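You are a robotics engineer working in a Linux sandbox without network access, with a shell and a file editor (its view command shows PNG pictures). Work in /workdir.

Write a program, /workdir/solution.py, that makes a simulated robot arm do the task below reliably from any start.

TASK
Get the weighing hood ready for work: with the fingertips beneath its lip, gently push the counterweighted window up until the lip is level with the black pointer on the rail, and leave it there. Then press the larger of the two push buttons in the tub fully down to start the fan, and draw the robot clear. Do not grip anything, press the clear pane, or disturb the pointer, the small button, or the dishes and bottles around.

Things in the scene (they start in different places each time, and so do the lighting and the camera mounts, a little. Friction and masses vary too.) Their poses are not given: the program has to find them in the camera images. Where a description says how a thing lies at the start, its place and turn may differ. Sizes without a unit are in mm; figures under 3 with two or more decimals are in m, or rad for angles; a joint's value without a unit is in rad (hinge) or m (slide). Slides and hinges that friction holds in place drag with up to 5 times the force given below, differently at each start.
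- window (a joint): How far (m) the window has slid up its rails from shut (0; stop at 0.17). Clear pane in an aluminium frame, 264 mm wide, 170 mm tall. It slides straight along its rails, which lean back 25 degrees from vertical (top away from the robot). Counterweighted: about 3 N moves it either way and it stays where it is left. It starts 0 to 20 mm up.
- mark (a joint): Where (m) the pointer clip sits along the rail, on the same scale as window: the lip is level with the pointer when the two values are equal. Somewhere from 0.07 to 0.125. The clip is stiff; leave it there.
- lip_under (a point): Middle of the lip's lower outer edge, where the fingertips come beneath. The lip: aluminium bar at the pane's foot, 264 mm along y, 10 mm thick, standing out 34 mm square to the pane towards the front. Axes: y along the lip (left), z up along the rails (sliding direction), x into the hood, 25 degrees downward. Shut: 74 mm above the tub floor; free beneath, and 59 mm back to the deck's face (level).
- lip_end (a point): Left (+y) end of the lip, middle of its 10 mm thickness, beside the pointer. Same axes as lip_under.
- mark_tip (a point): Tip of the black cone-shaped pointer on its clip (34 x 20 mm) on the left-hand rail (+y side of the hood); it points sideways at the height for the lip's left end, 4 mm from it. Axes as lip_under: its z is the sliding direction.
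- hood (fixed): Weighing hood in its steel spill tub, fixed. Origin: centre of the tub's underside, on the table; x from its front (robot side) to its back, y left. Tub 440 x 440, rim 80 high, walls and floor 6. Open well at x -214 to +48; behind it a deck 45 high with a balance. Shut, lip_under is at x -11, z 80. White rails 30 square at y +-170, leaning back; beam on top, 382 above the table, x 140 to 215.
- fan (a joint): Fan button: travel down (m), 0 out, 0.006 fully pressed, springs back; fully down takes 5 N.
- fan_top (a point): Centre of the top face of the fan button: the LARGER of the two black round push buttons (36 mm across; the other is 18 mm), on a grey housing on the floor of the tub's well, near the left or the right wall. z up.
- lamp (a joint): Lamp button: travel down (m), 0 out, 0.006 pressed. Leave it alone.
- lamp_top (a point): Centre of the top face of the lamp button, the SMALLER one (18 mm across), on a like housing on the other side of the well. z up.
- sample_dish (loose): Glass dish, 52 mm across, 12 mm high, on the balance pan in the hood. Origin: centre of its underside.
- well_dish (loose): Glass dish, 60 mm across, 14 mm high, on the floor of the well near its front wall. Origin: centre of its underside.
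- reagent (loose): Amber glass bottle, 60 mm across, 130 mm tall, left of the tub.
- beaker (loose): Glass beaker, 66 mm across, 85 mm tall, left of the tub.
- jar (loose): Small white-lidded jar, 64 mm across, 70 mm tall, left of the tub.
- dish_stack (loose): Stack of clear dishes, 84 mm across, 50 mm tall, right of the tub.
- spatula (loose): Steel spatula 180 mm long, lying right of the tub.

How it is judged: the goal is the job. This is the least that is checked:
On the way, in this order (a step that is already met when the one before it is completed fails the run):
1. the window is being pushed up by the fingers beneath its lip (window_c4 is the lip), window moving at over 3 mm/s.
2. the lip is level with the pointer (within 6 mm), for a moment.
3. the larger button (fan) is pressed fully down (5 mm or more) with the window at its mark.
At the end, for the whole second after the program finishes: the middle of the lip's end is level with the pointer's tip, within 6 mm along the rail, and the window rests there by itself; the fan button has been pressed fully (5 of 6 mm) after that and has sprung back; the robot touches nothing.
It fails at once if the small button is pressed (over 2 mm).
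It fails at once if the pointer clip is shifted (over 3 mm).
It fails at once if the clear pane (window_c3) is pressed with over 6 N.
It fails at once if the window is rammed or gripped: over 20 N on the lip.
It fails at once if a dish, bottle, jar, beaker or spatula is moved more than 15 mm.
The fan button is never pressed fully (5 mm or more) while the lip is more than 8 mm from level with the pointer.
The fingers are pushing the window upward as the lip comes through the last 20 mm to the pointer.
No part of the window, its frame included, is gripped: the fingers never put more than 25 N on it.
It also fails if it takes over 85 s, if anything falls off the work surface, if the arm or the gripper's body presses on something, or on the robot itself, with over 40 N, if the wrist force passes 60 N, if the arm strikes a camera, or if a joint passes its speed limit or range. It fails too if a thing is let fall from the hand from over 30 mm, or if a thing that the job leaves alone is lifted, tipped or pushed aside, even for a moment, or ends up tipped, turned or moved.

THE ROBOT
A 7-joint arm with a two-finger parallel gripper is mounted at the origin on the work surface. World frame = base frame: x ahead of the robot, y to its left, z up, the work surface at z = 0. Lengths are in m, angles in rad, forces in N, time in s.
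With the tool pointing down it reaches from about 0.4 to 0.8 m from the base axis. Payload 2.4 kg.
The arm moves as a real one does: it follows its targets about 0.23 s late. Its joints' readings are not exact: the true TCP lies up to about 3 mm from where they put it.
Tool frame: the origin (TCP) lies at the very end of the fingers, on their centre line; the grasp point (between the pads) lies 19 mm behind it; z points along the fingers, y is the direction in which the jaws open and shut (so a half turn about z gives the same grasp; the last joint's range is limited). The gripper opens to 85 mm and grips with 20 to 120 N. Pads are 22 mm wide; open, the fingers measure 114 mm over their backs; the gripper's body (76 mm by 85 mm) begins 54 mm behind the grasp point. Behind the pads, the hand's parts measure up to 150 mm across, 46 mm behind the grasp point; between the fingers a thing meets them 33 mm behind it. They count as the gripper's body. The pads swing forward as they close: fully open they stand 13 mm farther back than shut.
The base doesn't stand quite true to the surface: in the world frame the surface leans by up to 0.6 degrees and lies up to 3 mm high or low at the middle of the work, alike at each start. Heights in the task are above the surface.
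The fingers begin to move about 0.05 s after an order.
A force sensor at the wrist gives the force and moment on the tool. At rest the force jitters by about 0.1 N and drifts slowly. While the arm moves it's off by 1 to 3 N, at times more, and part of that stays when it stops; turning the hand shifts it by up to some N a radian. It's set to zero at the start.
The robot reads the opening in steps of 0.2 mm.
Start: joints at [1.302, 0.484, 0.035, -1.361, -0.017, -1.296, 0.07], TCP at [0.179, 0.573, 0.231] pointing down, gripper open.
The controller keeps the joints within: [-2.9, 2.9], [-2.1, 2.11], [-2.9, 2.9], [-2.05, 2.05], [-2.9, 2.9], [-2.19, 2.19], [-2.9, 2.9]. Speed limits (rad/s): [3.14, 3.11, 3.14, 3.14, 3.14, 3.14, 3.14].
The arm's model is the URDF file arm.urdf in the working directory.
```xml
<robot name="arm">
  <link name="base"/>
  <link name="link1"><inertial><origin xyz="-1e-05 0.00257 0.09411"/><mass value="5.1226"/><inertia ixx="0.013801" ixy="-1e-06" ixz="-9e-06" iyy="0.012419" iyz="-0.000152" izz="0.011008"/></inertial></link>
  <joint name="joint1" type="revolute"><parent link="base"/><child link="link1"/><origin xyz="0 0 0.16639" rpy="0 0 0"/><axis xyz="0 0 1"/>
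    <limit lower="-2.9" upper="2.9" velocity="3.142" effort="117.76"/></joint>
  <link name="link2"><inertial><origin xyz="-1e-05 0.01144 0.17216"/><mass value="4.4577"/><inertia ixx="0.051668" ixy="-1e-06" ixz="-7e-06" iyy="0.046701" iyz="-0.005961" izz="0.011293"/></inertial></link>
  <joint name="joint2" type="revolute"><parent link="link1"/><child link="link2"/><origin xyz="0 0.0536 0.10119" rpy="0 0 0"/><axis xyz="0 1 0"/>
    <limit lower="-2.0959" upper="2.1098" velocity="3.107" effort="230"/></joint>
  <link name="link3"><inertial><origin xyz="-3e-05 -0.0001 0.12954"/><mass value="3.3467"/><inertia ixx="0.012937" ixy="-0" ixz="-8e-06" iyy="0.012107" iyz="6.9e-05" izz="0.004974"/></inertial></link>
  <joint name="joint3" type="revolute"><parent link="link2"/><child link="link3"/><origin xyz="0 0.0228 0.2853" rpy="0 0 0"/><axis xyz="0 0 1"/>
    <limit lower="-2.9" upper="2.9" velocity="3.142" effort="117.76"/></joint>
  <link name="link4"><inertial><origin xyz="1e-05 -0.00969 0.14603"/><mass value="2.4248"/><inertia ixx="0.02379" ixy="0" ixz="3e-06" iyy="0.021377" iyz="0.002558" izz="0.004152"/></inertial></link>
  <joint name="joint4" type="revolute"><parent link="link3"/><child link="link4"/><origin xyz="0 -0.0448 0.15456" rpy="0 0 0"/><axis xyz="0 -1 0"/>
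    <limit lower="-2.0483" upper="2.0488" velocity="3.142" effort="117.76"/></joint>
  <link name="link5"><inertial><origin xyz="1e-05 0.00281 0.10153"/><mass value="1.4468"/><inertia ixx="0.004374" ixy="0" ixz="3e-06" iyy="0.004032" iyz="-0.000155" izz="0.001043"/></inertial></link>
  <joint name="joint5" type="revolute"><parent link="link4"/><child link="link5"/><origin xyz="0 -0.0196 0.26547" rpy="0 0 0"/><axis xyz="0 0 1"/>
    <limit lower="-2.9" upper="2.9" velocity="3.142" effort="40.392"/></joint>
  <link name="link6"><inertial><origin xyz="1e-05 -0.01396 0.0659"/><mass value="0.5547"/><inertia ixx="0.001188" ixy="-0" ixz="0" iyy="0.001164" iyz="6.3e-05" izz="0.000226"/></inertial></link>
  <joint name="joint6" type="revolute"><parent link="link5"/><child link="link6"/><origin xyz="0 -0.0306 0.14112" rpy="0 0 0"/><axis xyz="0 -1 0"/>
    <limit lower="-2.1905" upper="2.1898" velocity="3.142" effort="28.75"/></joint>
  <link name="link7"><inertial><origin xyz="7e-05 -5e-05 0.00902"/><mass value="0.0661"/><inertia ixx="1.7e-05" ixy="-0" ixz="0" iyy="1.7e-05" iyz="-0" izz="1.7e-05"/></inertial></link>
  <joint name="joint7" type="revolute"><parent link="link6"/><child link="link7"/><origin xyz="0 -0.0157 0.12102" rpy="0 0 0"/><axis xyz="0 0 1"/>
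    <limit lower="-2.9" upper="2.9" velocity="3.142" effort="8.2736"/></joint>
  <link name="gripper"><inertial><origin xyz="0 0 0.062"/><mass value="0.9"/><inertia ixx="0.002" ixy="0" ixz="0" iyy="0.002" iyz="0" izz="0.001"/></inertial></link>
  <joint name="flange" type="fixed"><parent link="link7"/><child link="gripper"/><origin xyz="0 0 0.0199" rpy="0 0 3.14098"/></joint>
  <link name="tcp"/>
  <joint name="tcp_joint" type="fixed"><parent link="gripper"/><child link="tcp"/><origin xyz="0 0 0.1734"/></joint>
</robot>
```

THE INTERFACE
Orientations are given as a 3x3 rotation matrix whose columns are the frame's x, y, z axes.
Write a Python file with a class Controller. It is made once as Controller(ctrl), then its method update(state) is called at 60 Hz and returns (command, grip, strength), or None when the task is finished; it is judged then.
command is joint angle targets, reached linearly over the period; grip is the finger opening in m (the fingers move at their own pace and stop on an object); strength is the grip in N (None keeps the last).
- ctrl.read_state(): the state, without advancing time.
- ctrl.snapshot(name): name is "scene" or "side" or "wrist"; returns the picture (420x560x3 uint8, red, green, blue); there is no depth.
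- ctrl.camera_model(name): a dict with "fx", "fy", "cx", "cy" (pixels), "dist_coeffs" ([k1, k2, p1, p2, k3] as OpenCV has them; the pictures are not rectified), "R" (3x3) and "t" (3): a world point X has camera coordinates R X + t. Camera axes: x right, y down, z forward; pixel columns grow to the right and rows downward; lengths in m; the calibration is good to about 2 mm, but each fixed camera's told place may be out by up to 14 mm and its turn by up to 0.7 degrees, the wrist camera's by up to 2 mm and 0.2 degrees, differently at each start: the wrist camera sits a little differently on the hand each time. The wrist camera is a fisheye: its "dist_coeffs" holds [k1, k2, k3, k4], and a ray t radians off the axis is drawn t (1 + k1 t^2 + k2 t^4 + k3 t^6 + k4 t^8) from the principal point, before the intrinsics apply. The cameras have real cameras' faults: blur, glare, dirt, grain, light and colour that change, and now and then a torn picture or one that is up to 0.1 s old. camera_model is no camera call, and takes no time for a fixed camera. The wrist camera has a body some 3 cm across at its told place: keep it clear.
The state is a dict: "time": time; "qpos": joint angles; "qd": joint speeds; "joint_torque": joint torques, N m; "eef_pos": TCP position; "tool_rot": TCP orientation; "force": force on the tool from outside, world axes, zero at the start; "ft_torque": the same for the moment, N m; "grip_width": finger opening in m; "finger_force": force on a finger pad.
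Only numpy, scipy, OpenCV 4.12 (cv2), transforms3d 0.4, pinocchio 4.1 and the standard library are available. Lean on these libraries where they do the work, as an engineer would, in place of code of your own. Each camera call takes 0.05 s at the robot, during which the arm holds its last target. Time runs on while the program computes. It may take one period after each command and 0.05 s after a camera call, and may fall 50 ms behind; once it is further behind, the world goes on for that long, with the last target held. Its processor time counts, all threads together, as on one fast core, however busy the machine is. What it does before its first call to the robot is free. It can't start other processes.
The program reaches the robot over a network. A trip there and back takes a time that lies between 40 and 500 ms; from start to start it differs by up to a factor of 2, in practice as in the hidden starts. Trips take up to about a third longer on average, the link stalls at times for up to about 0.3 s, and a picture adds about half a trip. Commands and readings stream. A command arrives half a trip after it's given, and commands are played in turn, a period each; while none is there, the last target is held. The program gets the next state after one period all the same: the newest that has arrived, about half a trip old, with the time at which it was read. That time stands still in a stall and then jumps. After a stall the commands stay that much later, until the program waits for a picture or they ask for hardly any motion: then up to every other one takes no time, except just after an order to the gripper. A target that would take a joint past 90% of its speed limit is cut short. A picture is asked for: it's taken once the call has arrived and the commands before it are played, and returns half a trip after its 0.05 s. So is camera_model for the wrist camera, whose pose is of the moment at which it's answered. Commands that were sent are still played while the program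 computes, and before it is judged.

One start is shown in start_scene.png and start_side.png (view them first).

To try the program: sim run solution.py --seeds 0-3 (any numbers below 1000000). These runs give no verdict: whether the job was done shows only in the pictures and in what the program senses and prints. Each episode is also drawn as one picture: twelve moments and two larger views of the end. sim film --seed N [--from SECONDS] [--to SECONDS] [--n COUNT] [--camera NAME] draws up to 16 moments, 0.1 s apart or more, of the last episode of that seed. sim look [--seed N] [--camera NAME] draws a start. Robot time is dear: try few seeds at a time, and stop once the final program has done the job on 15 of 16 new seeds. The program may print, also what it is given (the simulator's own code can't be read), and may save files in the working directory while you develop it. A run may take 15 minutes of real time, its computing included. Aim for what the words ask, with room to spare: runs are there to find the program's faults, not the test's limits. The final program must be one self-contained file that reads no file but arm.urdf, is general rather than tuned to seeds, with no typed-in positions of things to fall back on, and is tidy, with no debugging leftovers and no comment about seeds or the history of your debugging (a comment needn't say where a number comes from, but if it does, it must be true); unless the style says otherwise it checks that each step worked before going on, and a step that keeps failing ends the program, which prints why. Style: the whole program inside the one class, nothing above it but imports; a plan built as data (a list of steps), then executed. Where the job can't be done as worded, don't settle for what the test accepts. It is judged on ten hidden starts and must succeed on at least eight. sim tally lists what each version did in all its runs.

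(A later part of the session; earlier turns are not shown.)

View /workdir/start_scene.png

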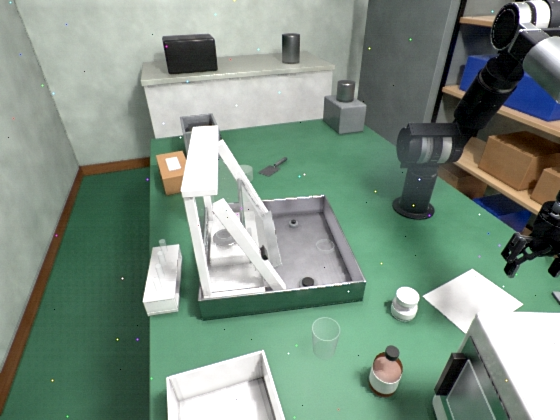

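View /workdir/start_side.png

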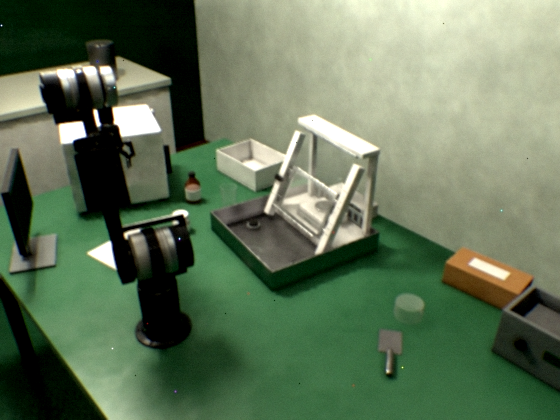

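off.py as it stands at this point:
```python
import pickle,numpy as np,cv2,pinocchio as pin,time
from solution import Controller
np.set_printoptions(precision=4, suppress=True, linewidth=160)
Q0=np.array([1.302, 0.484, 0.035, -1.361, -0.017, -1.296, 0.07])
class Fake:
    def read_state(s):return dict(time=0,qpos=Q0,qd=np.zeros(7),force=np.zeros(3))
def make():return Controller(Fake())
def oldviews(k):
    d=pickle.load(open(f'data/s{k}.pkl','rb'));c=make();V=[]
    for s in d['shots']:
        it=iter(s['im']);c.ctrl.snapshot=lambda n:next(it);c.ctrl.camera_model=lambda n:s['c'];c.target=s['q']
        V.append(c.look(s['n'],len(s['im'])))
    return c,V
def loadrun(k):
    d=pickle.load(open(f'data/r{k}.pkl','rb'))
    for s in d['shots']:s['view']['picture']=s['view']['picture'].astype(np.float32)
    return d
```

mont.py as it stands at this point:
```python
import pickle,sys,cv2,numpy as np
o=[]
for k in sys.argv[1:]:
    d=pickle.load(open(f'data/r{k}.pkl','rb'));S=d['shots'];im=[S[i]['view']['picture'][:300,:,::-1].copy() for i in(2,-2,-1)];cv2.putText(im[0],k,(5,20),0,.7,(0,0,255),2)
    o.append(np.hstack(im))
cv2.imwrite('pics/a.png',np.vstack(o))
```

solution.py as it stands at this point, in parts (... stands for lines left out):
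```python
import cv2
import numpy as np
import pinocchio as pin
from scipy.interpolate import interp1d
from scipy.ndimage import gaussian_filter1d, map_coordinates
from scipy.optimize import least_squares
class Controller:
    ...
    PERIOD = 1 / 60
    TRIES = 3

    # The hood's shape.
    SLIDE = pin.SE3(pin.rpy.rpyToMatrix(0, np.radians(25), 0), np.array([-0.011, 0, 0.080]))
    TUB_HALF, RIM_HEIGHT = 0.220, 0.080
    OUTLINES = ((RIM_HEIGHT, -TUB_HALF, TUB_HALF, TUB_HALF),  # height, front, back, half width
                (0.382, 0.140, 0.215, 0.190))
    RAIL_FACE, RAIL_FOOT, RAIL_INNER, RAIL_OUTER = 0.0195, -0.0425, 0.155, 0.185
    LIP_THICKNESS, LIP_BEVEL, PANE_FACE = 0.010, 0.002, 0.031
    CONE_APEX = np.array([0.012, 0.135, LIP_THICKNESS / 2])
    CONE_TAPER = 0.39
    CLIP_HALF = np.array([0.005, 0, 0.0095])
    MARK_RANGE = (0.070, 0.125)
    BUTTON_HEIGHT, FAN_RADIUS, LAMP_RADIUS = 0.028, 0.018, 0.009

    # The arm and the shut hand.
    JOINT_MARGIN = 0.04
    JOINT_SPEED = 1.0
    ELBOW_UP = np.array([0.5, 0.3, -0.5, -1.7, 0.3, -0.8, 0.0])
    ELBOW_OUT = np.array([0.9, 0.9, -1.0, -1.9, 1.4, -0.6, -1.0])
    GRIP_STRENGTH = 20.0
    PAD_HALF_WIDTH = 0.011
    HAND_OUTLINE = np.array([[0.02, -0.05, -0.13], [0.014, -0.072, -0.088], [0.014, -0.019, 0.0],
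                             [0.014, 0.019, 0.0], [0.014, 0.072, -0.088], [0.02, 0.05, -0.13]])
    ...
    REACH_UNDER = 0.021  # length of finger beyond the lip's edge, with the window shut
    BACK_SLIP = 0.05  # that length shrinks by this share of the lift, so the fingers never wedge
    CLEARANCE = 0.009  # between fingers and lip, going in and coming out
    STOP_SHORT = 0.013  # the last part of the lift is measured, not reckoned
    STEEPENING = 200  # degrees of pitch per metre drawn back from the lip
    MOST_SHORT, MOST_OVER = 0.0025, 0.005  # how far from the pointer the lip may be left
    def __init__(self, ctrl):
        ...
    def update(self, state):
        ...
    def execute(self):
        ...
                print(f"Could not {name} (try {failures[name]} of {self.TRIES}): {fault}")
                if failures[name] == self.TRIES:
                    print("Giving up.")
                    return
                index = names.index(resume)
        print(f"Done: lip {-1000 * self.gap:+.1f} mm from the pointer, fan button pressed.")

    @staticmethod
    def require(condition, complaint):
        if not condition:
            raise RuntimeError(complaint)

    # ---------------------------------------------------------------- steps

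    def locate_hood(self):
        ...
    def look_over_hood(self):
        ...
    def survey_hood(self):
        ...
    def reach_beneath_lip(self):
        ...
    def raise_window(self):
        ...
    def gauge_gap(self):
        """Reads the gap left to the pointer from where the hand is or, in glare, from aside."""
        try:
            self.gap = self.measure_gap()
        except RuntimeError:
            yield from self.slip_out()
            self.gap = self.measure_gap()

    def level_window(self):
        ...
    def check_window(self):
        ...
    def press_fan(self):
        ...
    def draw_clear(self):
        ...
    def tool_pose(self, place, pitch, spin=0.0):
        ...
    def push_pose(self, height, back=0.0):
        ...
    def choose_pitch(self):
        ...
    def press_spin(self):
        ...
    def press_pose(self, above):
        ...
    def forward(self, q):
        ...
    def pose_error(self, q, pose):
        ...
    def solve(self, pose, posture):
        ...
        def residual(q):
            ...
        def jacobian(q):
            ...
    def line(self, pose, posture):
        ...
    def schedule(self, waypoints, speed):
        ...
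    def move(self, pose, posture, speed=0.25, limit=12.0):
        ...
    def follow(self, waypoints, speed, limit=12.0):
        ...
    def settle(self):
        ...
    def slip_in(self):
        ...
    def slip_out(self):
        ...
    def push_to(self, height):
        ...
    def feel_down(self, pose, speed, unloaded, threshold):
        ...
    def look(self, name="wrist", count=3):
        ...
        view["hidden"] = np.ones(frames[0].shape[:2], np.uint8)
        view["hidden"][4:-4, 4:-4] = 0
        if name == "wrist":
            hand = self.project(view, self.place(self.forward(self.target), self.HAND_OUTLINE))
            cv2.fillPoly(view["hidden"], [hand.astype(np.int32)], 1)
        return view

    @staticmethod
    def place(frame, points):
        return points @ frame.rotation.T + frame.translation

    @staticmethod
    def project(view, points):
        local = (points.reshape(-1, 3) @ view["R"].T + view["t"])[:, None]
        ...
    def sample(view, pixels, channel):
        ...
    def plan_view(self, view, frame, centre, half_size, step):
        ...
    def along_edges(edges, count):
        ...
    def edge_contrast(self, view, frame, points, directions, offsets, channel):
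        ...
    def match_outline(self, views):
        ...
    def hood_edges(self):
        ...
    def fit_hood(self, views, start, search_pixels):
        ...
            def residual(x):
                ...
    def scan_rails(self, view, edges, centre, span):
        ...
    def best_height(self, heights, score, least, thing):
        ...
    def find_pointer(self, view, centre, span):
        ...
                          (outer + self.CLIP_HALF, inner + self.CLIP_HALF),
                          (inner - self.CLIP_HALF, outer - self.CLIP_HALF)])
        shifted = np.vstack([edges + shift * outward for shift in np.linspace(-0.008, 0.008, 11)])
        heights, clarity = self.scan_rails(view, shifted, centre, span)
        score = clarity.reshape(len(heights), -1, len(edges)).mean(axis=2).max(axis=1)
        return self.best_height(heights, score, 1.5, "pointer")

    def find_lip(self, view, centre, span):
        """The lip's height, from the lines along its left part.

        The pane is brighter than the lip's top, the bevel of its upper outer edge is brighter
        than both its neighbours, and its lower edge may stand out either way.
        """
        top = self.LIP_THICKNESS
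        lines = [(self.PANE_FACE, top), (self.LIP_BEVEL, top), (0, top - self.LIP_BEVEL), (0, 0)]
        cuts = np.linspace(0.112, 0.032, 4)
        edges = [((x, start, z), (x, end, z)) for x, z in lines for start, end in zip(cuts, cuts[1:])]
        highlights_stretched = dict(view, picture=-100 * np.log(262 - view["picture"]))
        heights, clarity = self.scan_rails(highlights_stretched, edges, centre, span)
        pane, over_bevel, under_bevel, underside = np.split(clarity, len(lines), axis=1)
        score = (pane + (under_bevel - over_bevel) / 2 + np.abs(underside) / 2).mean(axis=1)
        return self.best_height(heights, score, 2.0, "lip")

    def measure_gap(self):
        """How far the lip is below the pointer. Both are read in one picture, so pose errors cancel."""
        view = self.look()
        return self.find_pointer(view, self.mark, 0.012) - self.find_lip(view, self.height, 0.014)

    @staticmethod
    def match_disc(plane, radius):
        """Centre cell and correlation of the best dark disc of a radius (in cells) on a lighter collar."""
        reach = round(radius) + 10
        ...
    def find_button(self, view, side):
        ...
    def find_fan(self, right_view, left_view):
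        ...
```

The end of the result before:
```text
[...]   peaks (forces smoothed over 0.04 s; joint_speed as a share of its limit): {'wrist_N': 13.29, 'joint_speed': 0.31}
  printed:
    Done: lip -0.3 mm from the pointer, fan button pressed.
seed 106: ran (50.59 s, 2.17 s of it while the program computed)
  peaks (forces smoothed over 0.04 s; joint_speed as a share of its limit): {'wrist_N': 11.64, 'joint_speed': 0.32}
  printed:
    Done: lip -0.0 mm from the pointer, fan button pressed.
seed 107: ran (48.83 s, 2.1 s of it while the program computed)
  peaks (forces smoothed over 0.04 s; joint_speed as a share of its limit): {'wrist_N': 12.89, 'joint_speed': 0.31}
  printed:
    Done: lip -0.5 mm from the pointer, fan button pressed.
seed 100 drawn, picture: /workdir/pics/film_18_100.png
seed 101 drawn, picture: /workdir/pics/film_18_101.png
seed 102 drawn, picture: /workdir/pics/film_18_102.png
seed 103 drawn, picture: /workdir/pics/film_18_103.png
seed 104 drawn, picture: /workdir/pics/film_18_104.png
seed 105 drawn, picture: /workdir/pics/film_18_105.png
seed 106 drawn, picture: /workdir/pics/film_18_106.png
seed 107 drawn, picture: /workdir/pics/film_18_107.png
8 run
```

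```bash
cd /workdir && sim run solution.py --seeds 108-115; python3 -c "
import cv2,glob,numpy as np
o=[]
for s in range(100,116):
    I=cv2.imread(glob.glob(f'pics/film_*_{s}.png')[0]);w=cv2.resize(I[675:1125,:600],(480,360),interpolation=cv2.INTER_AREA);cv2.putText(w,str(s),(5,350),0,.8,(0,0,255),2);o.append(w)
cv2.imwrite('pics/a.png',np.vstack([np.hstack(o[i:i+4]) for i in range(0,16,4)]))
"; sim film --seed 105 --from 24 --to 61 --n 16 --camera wrist
```

View /workdir/pics/a.png

```text
seed 108: ran (75.75 s, 2.67 s of it while the program computed)
  peaks (forces smoothed over 0.04 s; joint_speed as a share of its limit): {'wrist_N': 12.56, 'joint_speed': 0.31}
  printed:
    Could not gauge the gap (try 1 of 3): the lip does not show clearly
    Could not gauge the gap (try 2 of 3): the lip does not show clearly
    Could not check the window (try 1 of 3): the lip does not show clearly
    Could not check the window (try 2 of 3): the lip is -11.5 mm from the pointer
    Done: lip +0.5 mm from the pointer, fan button pressed.
seed 109: ran (50.62 s, 2.36 s of it while the program computed)
  peaks (forces smoothed over 0.04 s; joint_speed as a share of its limit): {'wrist_N': 13.33, 'joint_speed': 0.31}
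  printed:
    Done: lip -1.8 mm from the pointer, fan button pressed.
seed 110: ran (51.68 s, 2.04 s of it while the program computed)
  peaks (forces smoothed over 0.04 s; joint_speed as a share of its limit): {'wrist_N': 11.51, 'joint_speed': 0.32}
  printed:
    Done: lip -0.5 mm from the pointer, fan button pressed.
seed 111: ran (48.65 s, 2.04 s of it while the program computed)
  peaks (forces smoothed over 0.04 s; joint_speed as a share of its limit): {'wrist_N': 12.27, 'joint_speed': 0.32}
  printed:
    Done: lip -0.8 mm from the pointer, fan button pressed.
seed 112: ran (62.61 s, 2.08 s of it while the program computed)
  peaks (forces smoothed over 0.04 s; joint_speed as a share of its limit): {'wrist_N': 11.2, 'joint_speed': 0.32}
  printed:
    Done: lip -0.0 mm from the pointer, fan button pressed.
seed 113: ran (52.43 s, 2.04 s of it while the program computed)
  peaks (forces smoothed over 0.04 s; joint_speed as a share of its limit): {'wrist_N': 11.6, 'joint_speed': 0.32}
  printed:
    Done: lip -0.3 mm from the pointer, fan button pressed.
seed 114: ran (62.54 s, 2.07 s of it while the program computed)
  peaks (forces smoothed over 0.04 s; joint_speed as a share of its limit): {'wrist_N': 11.72, 'joint_speed': 0.32}
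  printed:
    Done: lip -0.3 mm from the pointer, fan button pressed.
seed 115: ran (38.55 s, 2.15 s of it while the program computed)
  peaks (forces smoothed over 0.04 s; joint_speed as a share of its limit): {'wrist_N': 3.36, 'joint_speed': 0.32}
  printed:
    Could not check the window (try 1 of 3): the lip does not show clearly
    Could not check the window (try 2 of 3): the lip does not show clearly
    Could not check the window (try 3 of 3): the lip is -9.0 mm from the pointer
    Giving up.
seed 108 drawn, picture: /workdir/pics/film_26_108.png
seed 109 drawn, picture: /workdir/pics/film_26_109.png
seed 110 drawn, picture: /workdir/pics/film_26_110.png
seed 111 drawn, picture: /workdir/pics/film_26_111.png
seed 112 drawn, picture: /workdir/pics/film_26_112.png
seed 113 drawn, picture: /workdir/pics/film_26_113.png
seed 114 drawn, picture: /workdir/pics/film_26_114.png
seed 115 drawn, picture: /workdir/pics/film_26_115.png
8 run
picture: /workdir/pics/part_0_105.png
```

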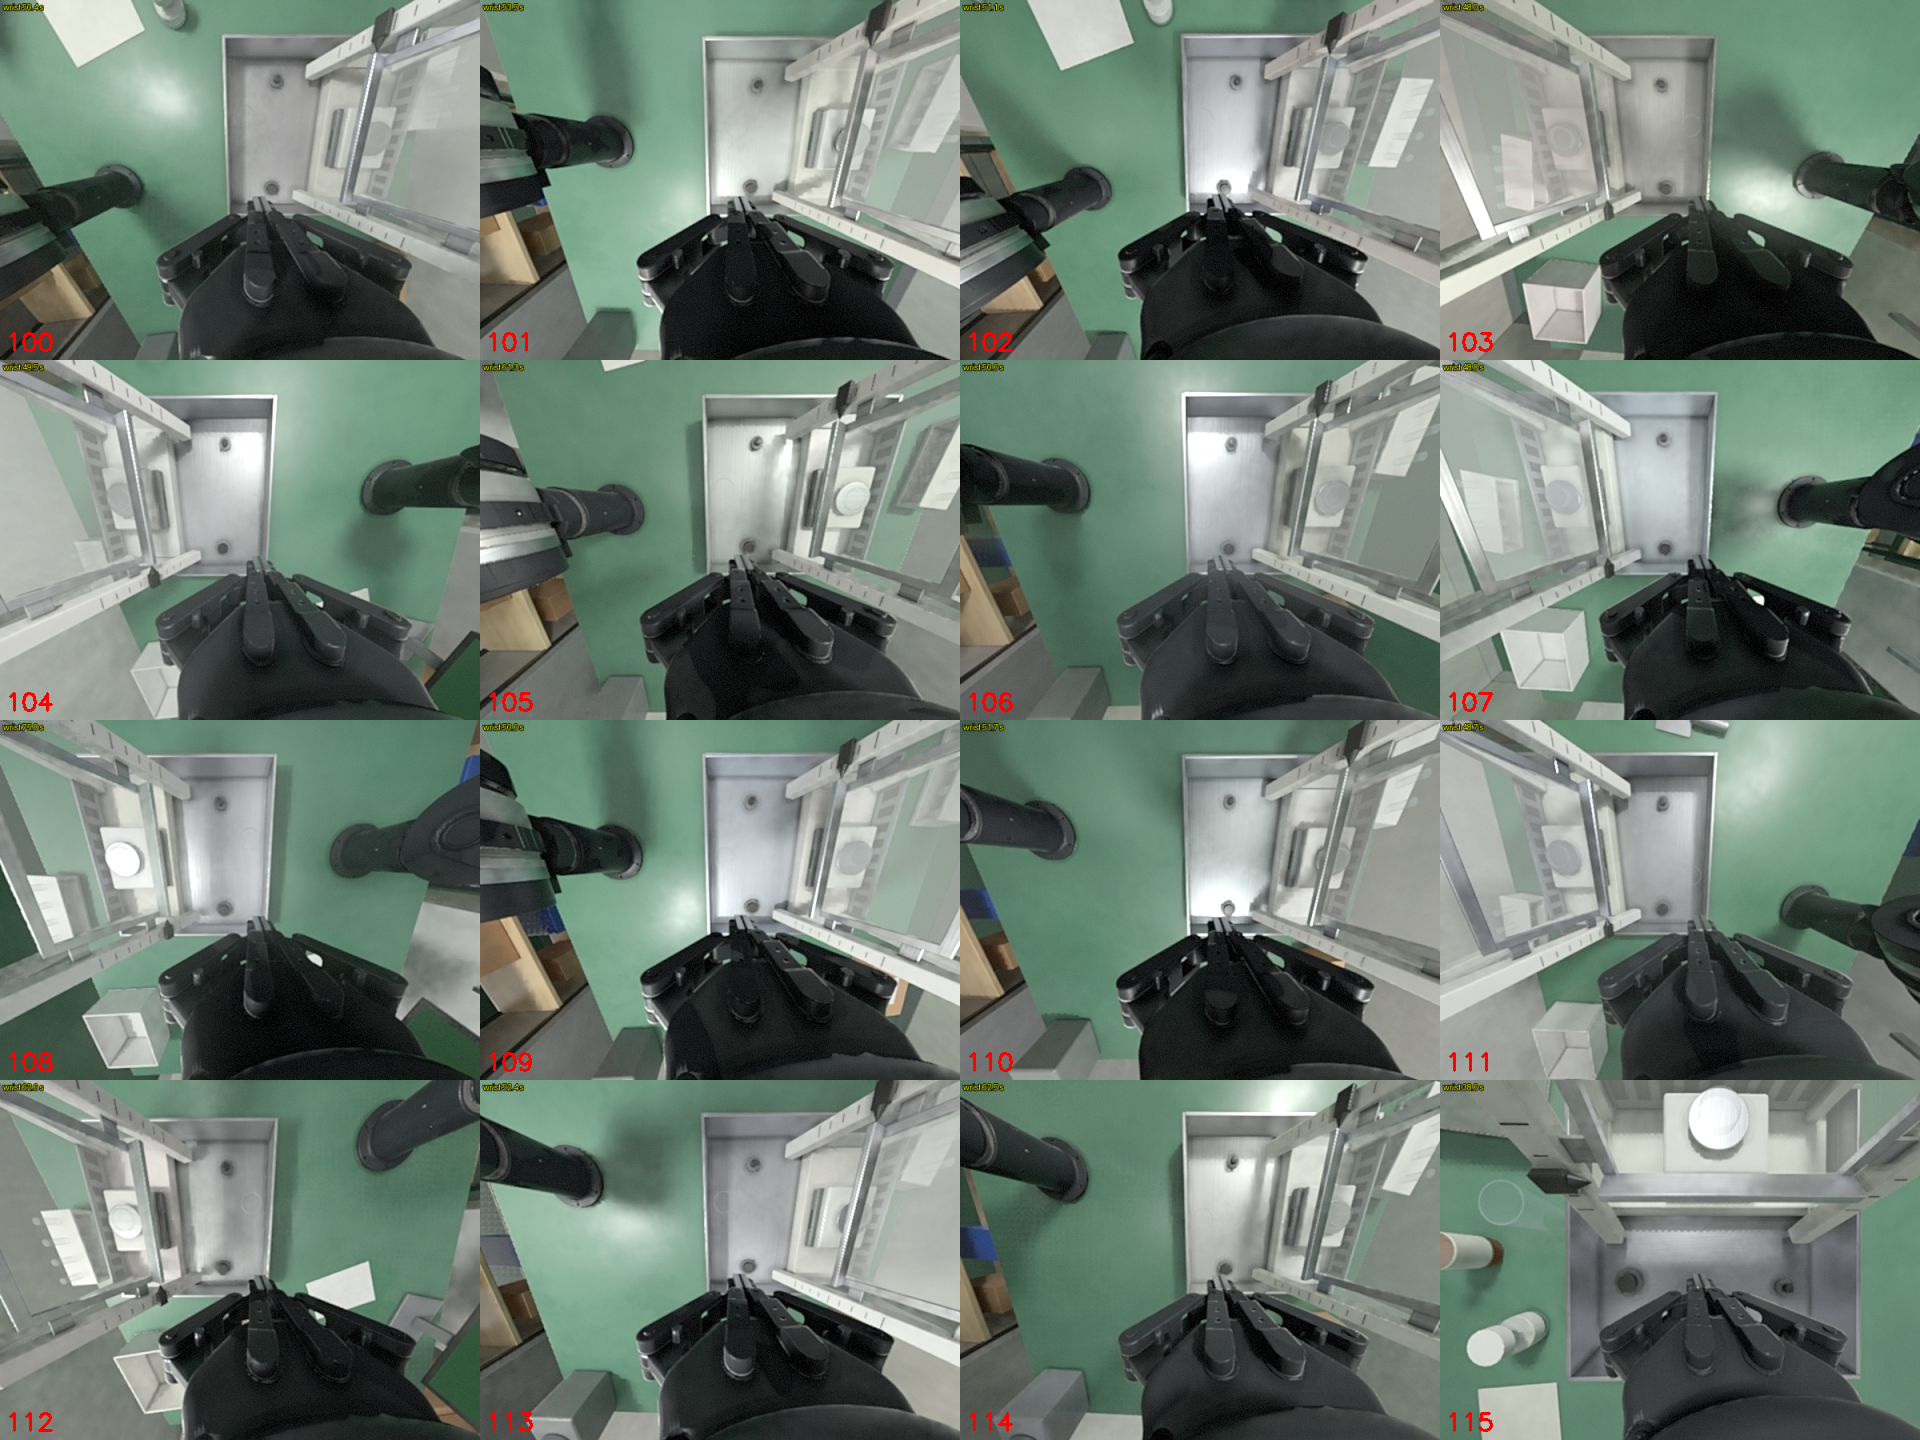

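```bash
cd /workdir && cat solution.py devtail.py > dev.py; for s in 108 115 114; do sim run dev.py --seeds $s | grep -v peaks; done
```

```text
seed 108: ran (74.82 s, 2.54 s of it while the program computed)
  printed:
    0.0 locate the hood
      outline 1.67
    0.0 look over the hood
    4.9 survey the hood
      fit 0.61 [ 0.4948 -0.0096 -0.0035] [ 0.0051 -0.0027 -0.0747]
      button [-0.0835 -0.1505  0.028 ] 1.23
      button [-0.09   0.156  0.028] 0.57
      pointer 75.0 score 3.60 next 1.59
    13.2 reach beneath the lip
      pitch 67
    20.1 raise the window
    25.6 gauge the gap
      pointer 77.5 score 2.55 next 1.41
      lip 72.0 score 2.51 next 2.46
      pointer 76.0 score 3.01 next 0.91
      lip 71.0 score 2.89 next 2.41
    Could not gauge the gap (try 1 of 3): the lip does not show clearly
    30.4 gauge the gap
      pointer 76.0 score 3.01 next 0.90
      lip 71.0 score 2.96 next 2.40
      pointer 76.5 score 2.80 next 0.99
      lip 72.3 score 3.27 next 2.77
    Could not gauge the gap (try 2 of 3): the lip does not show clearly
    32.7 gauge the gap
      pointer 76.5 score 2.79 next 1.01
      lip 72.3 score 3.21 next 2.80
      pointer 77.0 score 2.51 next 1.07
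      lip 70.0 score 3.44 next 2.39
    35.1 level the window
    42.2 check the window
      pointer 77.0 score 2.60 next 1.15
      lip 55.0 score 4.32 next 3.50
    Could not check the window (try 1 of 3): the lip does not show clearly
    46.1 level the window
    46.1 check the window
      pointer 76.0 score 3.01 next 1.12
      lip 64.3 score 4.22 next 3.21
    Could not check the window (try 2 of 3): the lip is -11.8 mm from the pointer
    48.0 level the window
    55.9 check the window
      pointer 76.5 score 2.88 next 1.08
      lip 77.0 score 6.55 next 2.41
    59.9 press the fan button
      felt at 27.9
      felt at 23.3
    70.4 draw clear
    Done: lip +0.5 mm from the pointer, fan button pressed.
    data/r7.pkl
seed 108 drawn, picture: /workdir/pics/film_27_108.png
1 run
seed 115: ran (38.55 s, 2.15 s of it while the program computed)
  printed:
    0.0 locate the hood
      outline 1.84
    0.0 look over the hood
    4.8 survey the hood
      fit 0.57 [ 0.5743  0.1253 -0.0024] [-0.0042 -0.003   0.1151]
      button [-0.0935 -0.155   0.028 ] 1.26
      button [-0.086   0.1505  0.028 ] 0.48
      pointer 77.0 score 3.51 next 1.32
    12.7 reach beneath the lip
      pitch 47
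    20.4 raise the window
    26.1 gauge the gap
      pointer 82.5 score 2.32 next 1.06
      lip 74.3 score 3.16 next 2.50
    26.1 level the window
    28.1 check the window
      pointer 78.0 score 2.98 next 1.31
      lip 77.3 score 2.41 next 2.23
    Could not check the window (try 1 of 3): the lip does not show clearly
    33.0 level the window
    33.0 check the window
      pointer 78.3 score 2.78 next 1.12
      lip 69.0 score 2.77 next 2.75
    Could not check the window (try 2 of 3): the lip does not show clearly
    34.7 level the window
    34.7 check the window
      pointer 78.5 score 2.54 next 1.10
      lip 69.5 score 3.59 next 2.66
    Could not check the window (try 3 of 3): the lip is -9.0 mm from the pointer
    Giving up.
    data/r8.pkl
seed 115 drawn, picture: /workdir/pics/film_28_115.png
1 run
seed 114: ran (62.54 s, 2.07 s of it while the program computed)
  printed:
    0.0 locate the hood
      outline 2.73
    0.0 look over the hood
    5.0 survey the hood
      fit 0.67 [ 0.5905 -0.0833 -0.001 ] [ 0.0101 -0.0081  0.0721]
      button [-0.096  -0.1625  0.028 ] 0.75
      button [-0.0935  0.1455  0.028 ] 1.05
      pointer 105.3 score 2.87 next 1.42
    12.7 reach beneath the lip
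      pitch 45
    20.1 raise the window
    27.8 gauge the gap
      pointer 111.0 score 1.71 next 1.42
      pointer 106.0 score 2.22 next 1.17
      lip 87.5 score 7.44 next 0.60
    33.4 level the window
    42.5 check the window
      pointer 106.0 score 2.26 next 1.15
      lip 105.8 score 6.47 next 1.61
    47.4 press the fan button
      felt at 26.7
      felt at 21.8
    58.2 draw clear
    Done: lip -0.3 mm from the pointer, fan button pressed.
    data/r9.pkl
seed 114 drawn, picture: /workdir/pics/film_29_114.png
1 run
```

```bash
cd /workdir && python3 -c "
from off import *
o=[]
for k,idx in((7,[6,7,11,12,14,15]),(8,[6,7,8,9]),(9,[6,7])):
    S=loadrun(k)['shots'];print(len(S),[(s['stage'][:5],round(s['height']*1000)) for s in S[6:]])
    for i in idx:
        i=min(i,len(S)-1);I=S[i]['view']['picture'][...,::-1].astype(np.uint8);y=150 if i==6 else 40;x=20 if i==6 else 100
        I=cv2.resize(I[y:y+130,x:x+300],None,fx=2,fy=2,interpolation=cv2.INTER_CUBIC);cv2.putText(I,f'r{k} {i} h{S[i][\"height\"]*1000:.0f}',(5,20),0,.6,(0,0,255),2);o.append(I)
cv2.imwrite('pics/a.png',np.vstack([np.hstack(o[i:i+3]) for i in range(0,12,3)]))
"
```

View /workdir/pics/a.png

```text
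15 [('gauge', 62), ('gauge', 62), ('gauge', 62), ('gauge', 62), ('gauge', 62), ('gauge', 62), ('check', 69), ('check', 69), ('check', 81)]
10 [('gauge', 64), ('check', 72), ('check', 72), ('check', 72)]
9 [('gauge', 92), ('gauge', 92), ('check', 111)]
```

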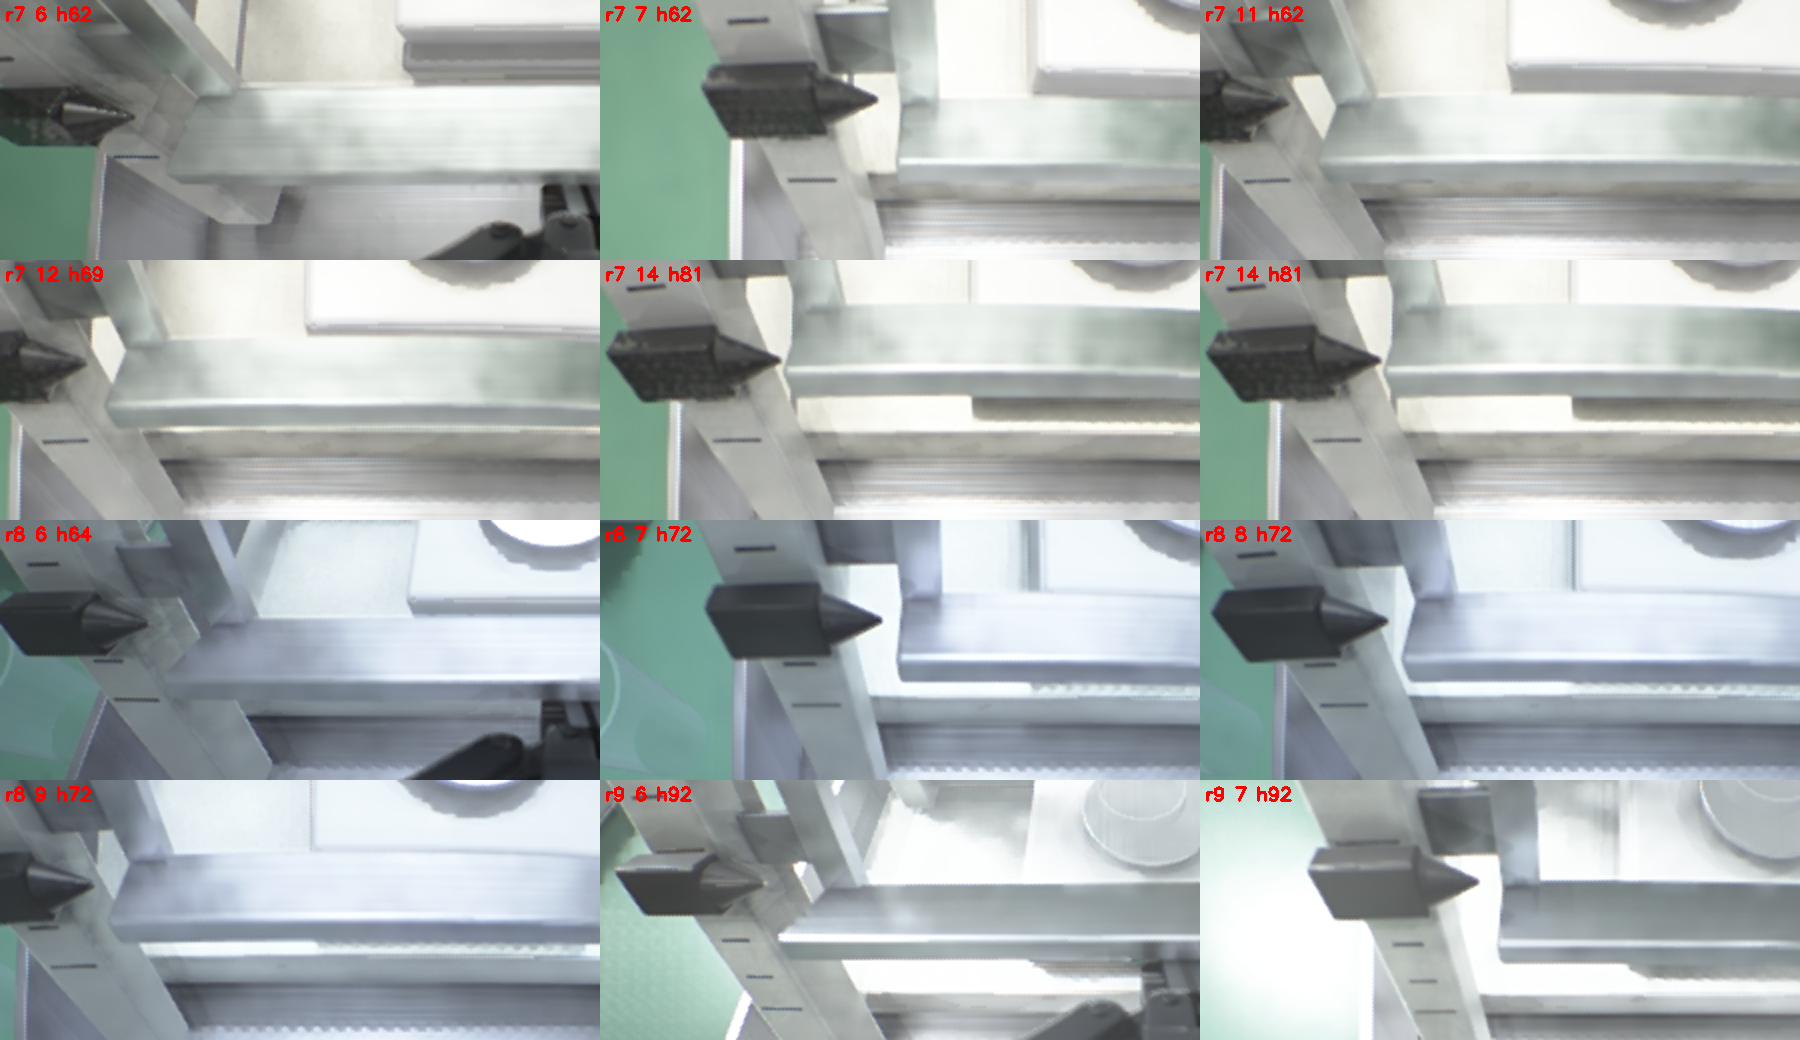

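```bash
cd /workdir && cat > lab.py <<'E'
from off import *
from scipy.ndimage import gaussian_filter1d
TR={0:{8:82.5,9:93.5,11:93.3,12:90},1:{8:108.5,9:120,11:119.8,12:118},2:{6:82.5,7:93.5},3:{6:79.5,7:92.3},4:{6:80,7:92.3},5:{6:96.3,7:109.5},6:{6:90.8,7:89.3,8:100.3,9:106},7:{6:62.5,7:59,9:59,11:59,12:65,13:64.5,14:77},8:{6:64.5,7:69,8:69,9:69.5},9:{6:93,7:87.5,8:105.8}}
def items():
    for k,t in TR.items():
        d=loadrun(k);S=d['shots'];c=make();c.hood=pin.SE3(S[6]['hood']);c.mark=d['end']['mark']
        for i,h in t.items():yield k,i,c,S[i],h/1000
E
cat > t17.py <<'E'
from lab import *
E={'pane':[((.031,a,.01),(.031,b,.01)) for a,b in((.112,.085),(.085,.058),(.058,.03))],
'panepr':[((.031,a,.01),(.031,b,.01)) for a,b in((.03,0),(0,-.03),(-.03,-.06),(-.06,-.1))],
'over':[((.002,.125,.01),(.002,.03,.01))],'under':[((0,.125,.008),(0,.03,.008))],'low':[((0,.125,0),(0,.03,0))],
'b1':[((.029,.150,.026),(.029,.136,.026))],'b2':[((.029,.150,.046),(.029,.136,.046))]}
P={n:[] for n in E};names=[]
for k,i,c,s,h in items():
    v=s['view'];v=dict(v,picture=-100*np.log(262-v['picture']));names.append(f'{k}.{i}')
    for n,e in E.items():P[n].append(c.scan_rails(v,e,h,.016)[1].mean(1)[:128])
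o=[]
for n in E:
    A=np.array(P[n]);I=np.dstack([np.clip(255-np.clip(A,0,9)*70,0,255),np.clip(255-abs(A)*70,0,255),np.clip(255+np.clip(A,-9,0)*70,0,255)]).astype(np.uint8)
    I=cv2.resize(I,None,fx=2,fy=22,interpolation=cv2.INTER_NEAREST);cv2.line(I,(128,0),(128,2000),(0,0,0));cv2.putText(I,n,(150,14),0,.6,(0,0,0),2);I[:,-2:]=0;o.append(I)
for j,n in enumerate(names):cv2.putText(o[0],n,(0,j*22+16),0,.5,(0,0,0))
cv2.imwrite('pics/a.png',np.hstack(o))
E
python3 t17.py
```

View /workdir/pics/a.png

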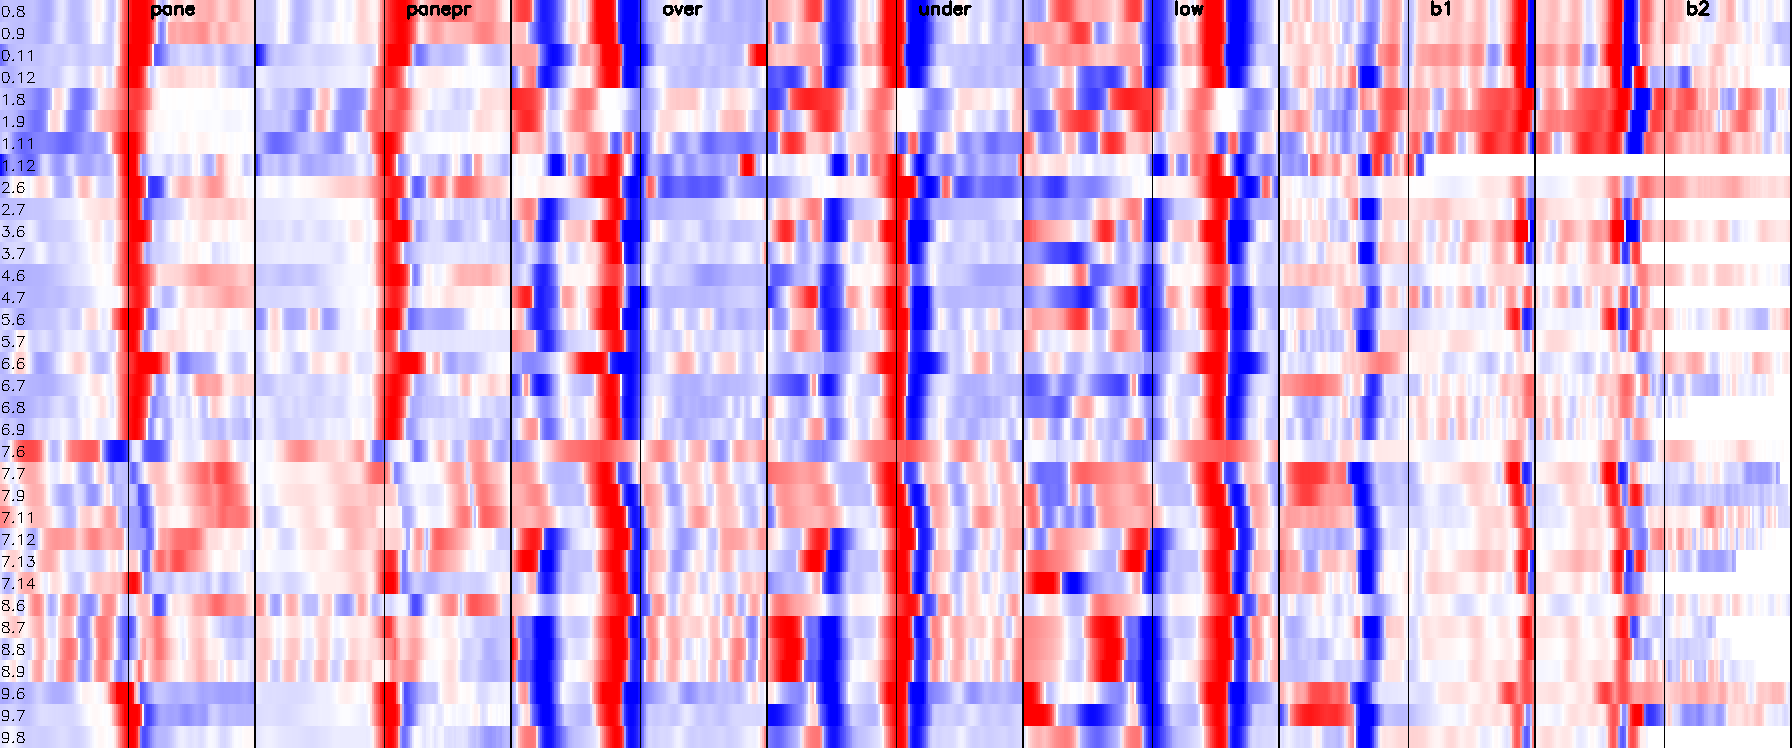

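```bash
cd /workdir && python3 - <<'E'
s=open('solution.py').read()
def r(a,b):
    global s
    assert a in s,a
    s=s.replace(a,b)
a=s.index("    def find_lip");b=s.index("    @staticmethod\n    def match_disc")
s=s[:a]+'''    def find_lip(self, view, centre, span):
        """The lip's height, from the lines that cross the window's lower left part."""
        edges, weights = [], []
        for depth, up, left, right, weight in self.WINDOW_LINES:
            cuts = np.linspace(left, right, 4)
            edges += [((depth, start, up), (depth, end, up)) for start, end in zip(cuts, cuts[1:])]
            weights += [weight / 3] * 3
        highlights_stretched = dict(view, picture=-100 * np.log(262 - view["picture"]))
        heights, clarity = self.scan_rails(highlights_stretched, edges, centre, span)
        agreement = clarity * weights
        score = np.maximum(agreement, agreement / 3).sum(axis=1)  # the background may reverse a line
        return self.best_height(heights, score, 1.5, "lip")

    def measure_gap(self):
        """How far the lip is below the pointer. Both are read in one picture, so pose errors cancel."""
        view = self.look()
        doubt = 0.006 if self.beneath else 0.012  # resting on the fingers, the lip can hardly be elsewhere
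        return self.find_pointer(view, self.mark, 0.012) - self.find_lip(view, self.height, doubt)

'''+s[b:]
r("    LIP_THICKNESS, LIP_BEVEL, PANE_FACE = 0.010, 0.002, 0.031\n    CONE_APEX = np.array([0.012, 0.135, LIP_THICKNESS / 2])\n",
'''    WINDOW_LINES = (  # slide frame: x, z, from y, to y; weight, positive if brighter above
        (0.0, 0.0003, 0.122, 0.030, -0.6),  # the lip's lower edge
        (0.0, 0.0080, 0.122, 0.030, 1.0),  # below its bright bevel
        (0.0, 0.0108, 0.122, 0.030, -0.5),  # above that bevel
        (0.031, 0.0100, 0.112, 0.030, 0.8),  # the pane's foot
        (0.029, 0.0210, 0.150, 0.136, -0.7))  # the underside of the guide block
    CONE_APEX = np.array([0.012, 0.135, 0.005])
''')
open('solution.py','w').write(s)
E
cat > t18.py <<'E'
from lab import *
for k,i,c,s,h in items():
    o=[]
    def bh(H,score,least,thing):
        g=gaussian_filter1d(score,3);p=g.argmax();f=abs(H-H[p])>.004;o.append('%s err %5.1f  %.1f / %.1f'%(thing,1000*(H[p]-h),g[p],g[f].max()));return H[p]
    c.best_height=bh;c.find_lip(s['view'],h,.016)
    if 'height' in s:c.find_lip(s['view'],s['height'],.006 if i==6 else .012);o.append('read-height %.1f'%(1000*(h-s['height'])))
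    print(k,i,'contact' if (i==6 or k<2 and i<10) else 'aside  ',*o,sep='\t')
E
python3 t18.py
```

```text
0	8	contact	lip err   0.0  9.0 / 3.4
0	9	contact	lip err   0.0  9.7 / 3.4
0	11	aside  	lip err  -0.2  10.3 / 2.2
0	12	aside  	lip err   0.0  10.9 / 2.8
1	8	contact	lip err  -8.7  4.5 / 2.9
1	9	contact	lip err -16.0  3.6 / 3.1
1	11	aside  	lip err  -0.5  4.0 / 1.9
1	12	aside  	lip err   0.0  9.7 / 2.7
2	6	contact	lip err   0.8  8.3 / 3.1	lip err   0.8  8.3 / 1.5	read-height 1.5
2	7	aside  	lip err   0.3  9.9 / 3.1	lip err   0.3  9.9 / 1.8	read-height -2.8
3	6	contact	lip err   0.0  10.4 / 3.0	lip err   0.0  10.4 / 1.3	read-height 1.2
3	7	aside  	lip err  -0.2  9.2 / 2.1	lip err  -0.0  9.2 / 1.9	read-height -2.5
4	6	contact	lip err   0.3  7.7 / 2.2	lip err   0.3  7.7 / 1.2	read-height 0.5
4	7	aside  	lip err   0.0  9.5 / 4.7	lip err  -0.0  9.4 / 3.0	read-height -3.5
5	6	contact	lip err   0.0  11.1 / 2.9	lip err  -0.0  11.1 / 0.9	read-height -0.5
5	7	aside  	lip err   0.0  9.5 / 2.6	lip err   0.0  9.5 / 1.9	read-height -4.8
6	6	contact	lip err   0.0  7.5 / 3.4	lip err  -0.0  7.5 / 1.4	read-height -1.0
6	7	aside  	lip err   0.0  9.5 / 3.0	lip err  -0.0  9.4 / 3.0	read-height -2.5
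6	8	aside  	lip err   0.0  8.7 / 1.9	lip err  -0.0  8.8 / 1.9	read-height -2.2
6	9	aside  	lip err   0.0  8.5 / 2.4	lip err   0.0  8.5 / 2.3	read-height -2.3
7	6	contact	lip err  -4.7  2.9 / 2.7	lip err  -4.7  2.9 / 2.6	read-height 0.5
7	7	aside  	lip err  -1.0  6.2 / 5.0	lip err  -1.0  6.2 / 3.4	read-height -3.0
7	9	aside  	lip err  -0.2  7.1 / 3.9	lip err  -0.2  7.1 / 3.7	read-height -3.0
7	11	aside  	lip err   0.3  6.4 / 3.9	lip err   0.3  6.4 / 3.9	read-height -3.0
7	12	aside  	lip err   0.8  7.8 / 4.8	lip err   0.8  7.8 / 2.5	read-height -4.0
7	13	aside  	lip err   0.0  8.8 / 5.6	lip err   0.0  8.8 / 3.3	read-height -4.5
7	14	aside  	lip err   0.3  9.7 / 3.1	lip err   0.3  9.7 / 1.7	read-height -3.8
8	6	contact	lip err   1.3  5.6 / 2.9	lip err   1.3  5.6 / 0.7	read-height 0.5
8	7	aside  	lip err   0.3  8.2 / 4.0	lip err   0.3  8.2 / 2.0	read-height -3.3
8	8	aside  	lip err   0.5  8.1 / 4.3	lip err   0.5  8.1 / 1.8	read-height -3.3
8	9	aside  	lip err   0.3  7.6 / 4.5	lip err   0.3  7.6 / 1.7	read-height -2.8
9	6	contact	lip err  -0.5  12.0 / 2.2	lip err  -0.5  12.0 / 0.4	read-height 0.7
9	7	aside  	lip err   0.0  11.7 / 3.1	lip err   0.0  11.7 / 2.0	read-height -4.8
9	8	aside  	lip err   0.0  9.7 / 2.4	lip err  -0.0  9.7 / 1.7	read-height -5.0
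```

```bash
cd /workdir && python3 - <<'E'
s=open('solution.py').read()
def r(a,b):
    global s
    assert a in s,a
    s=s.replace(a,b)
r("def find_lip(self, view, centre, span):","def find_lip(self, view, centre, span, least):")
r('score, 1.5, "lip")','score, least, "lip")')
r('''        """How far the lip is below the pointer. Both are read in one picture, so pose errors cancel."""
        view = self.look()
        doubt = 0.006 if self.beneath else 0.012  # resting on the fingers, the lip can hardly be elsewhere
        return self.find_pointer(view, self.mark, 0.012) - self.find_lip(view, self.height, doubt)
''','''        """How far the lip is below the pointer. Both are read in one picture, so pose errors cancel.

        Resting on the fingers, the lip can hardly be elsewhere than expected, but the view of it
        is poorer than from aside, so only a plain reading is taken.
        """
        view = self.look()
        span, least = (0.006, 5.0) if self.beneath else (0.012, 3.5)
        return self.find_pointer(view, self.mark, 0.012) - self.find_lip(view, self.height, span, least)
''')
r("from where the hand is or, in glare, from aside.","from where the hand is or, failing that, from aside.")
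open('solution.py','w').write(s)
E
sim run solution.py --seeds 200-207 | grep -v drawn
```

```text
seed 200: ran (49.88 s, 2.19 s of it while the program computed)
  peaks (forces smoothed over 0.04 s; joint_speed as a share of its limit): {'wrist_N': 12.48, 'joint_speed': 0.32}
  printed:
    Done: lip +0.0 mm from the pointer, fan button pressed.
seed 201: ran (50.15 s, 2.33 s of it while the program computed)
  peaks (forces smoothed over 0.04 s; joint_speed as a share of its limit): {'wrist_N': 12.88, 'joint_speed': 0.32}
  printed:
    Done: lip -1.0 mm from the pointer, fan button pressed.
seed 202: ran (51.62 s, 2.21 s of it while the program computed)
  peaks (forces smoothed over 0.04 s; joint_speed as a share of its limit): {'wrist_N': 13.09, 'joint_speed': 0.32}
  printed:
    Done: lip -0.2 mm from the pointer, fan button pressed.
seed 203: ran (51.74 s, 2.16 s of it while the program computed)
  peaks (forces smoothed over 0.04 s; joint_speed as a share of its limit): {'wrist_N': 11.08, 'joint_speed': 0.32}
  printed:
    Done: lip -0.7 mm from the pointer, fan button pressed.
seed 204: ran (59.85 s, 2.61 s of it while the program computed)
  peaks (forces smoothed over 0.04 s; joint_speed as a share of its limit): {'wrist_N': 14.37, 'joint_speed': 0.31}
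  printed:
    Done: lip -0.3 mm from the pointer, fan button pressed.
seed 205: ran (62.9 s, 2.19 s of it while the program computed)
  peaks (forces smoothed over 0.04 s; joint_speed as a share of its limit): {'wrist_N': 12.63, 'joint_speed': 0.32}
  printed:
    Done: lip +0.3 mm from the pointer, fan button pressed.
seed 206: ran (50.44 s, 2.14 s of it while the program computed)
  peaks (forces smoothed over 0.04 s; joint_speed as a share of its limit): {'wrist_N': 12.18, 'joint_speed': 0.32}
  printed:
    Done: lip -0.2 mm from the pointer, fan button pressed.
seed 207: ran (61.51 s, 2.3 s of it while the program computed)
  peaks (forces smoothed over 0.04 s; joint_speed as a share of its limit): {'wrist_N': 13.23, 'joint_speed': 0.31}
  printed:
    Done: lip -0.0 mm from the pointer, fan button pressed.
8 run
```

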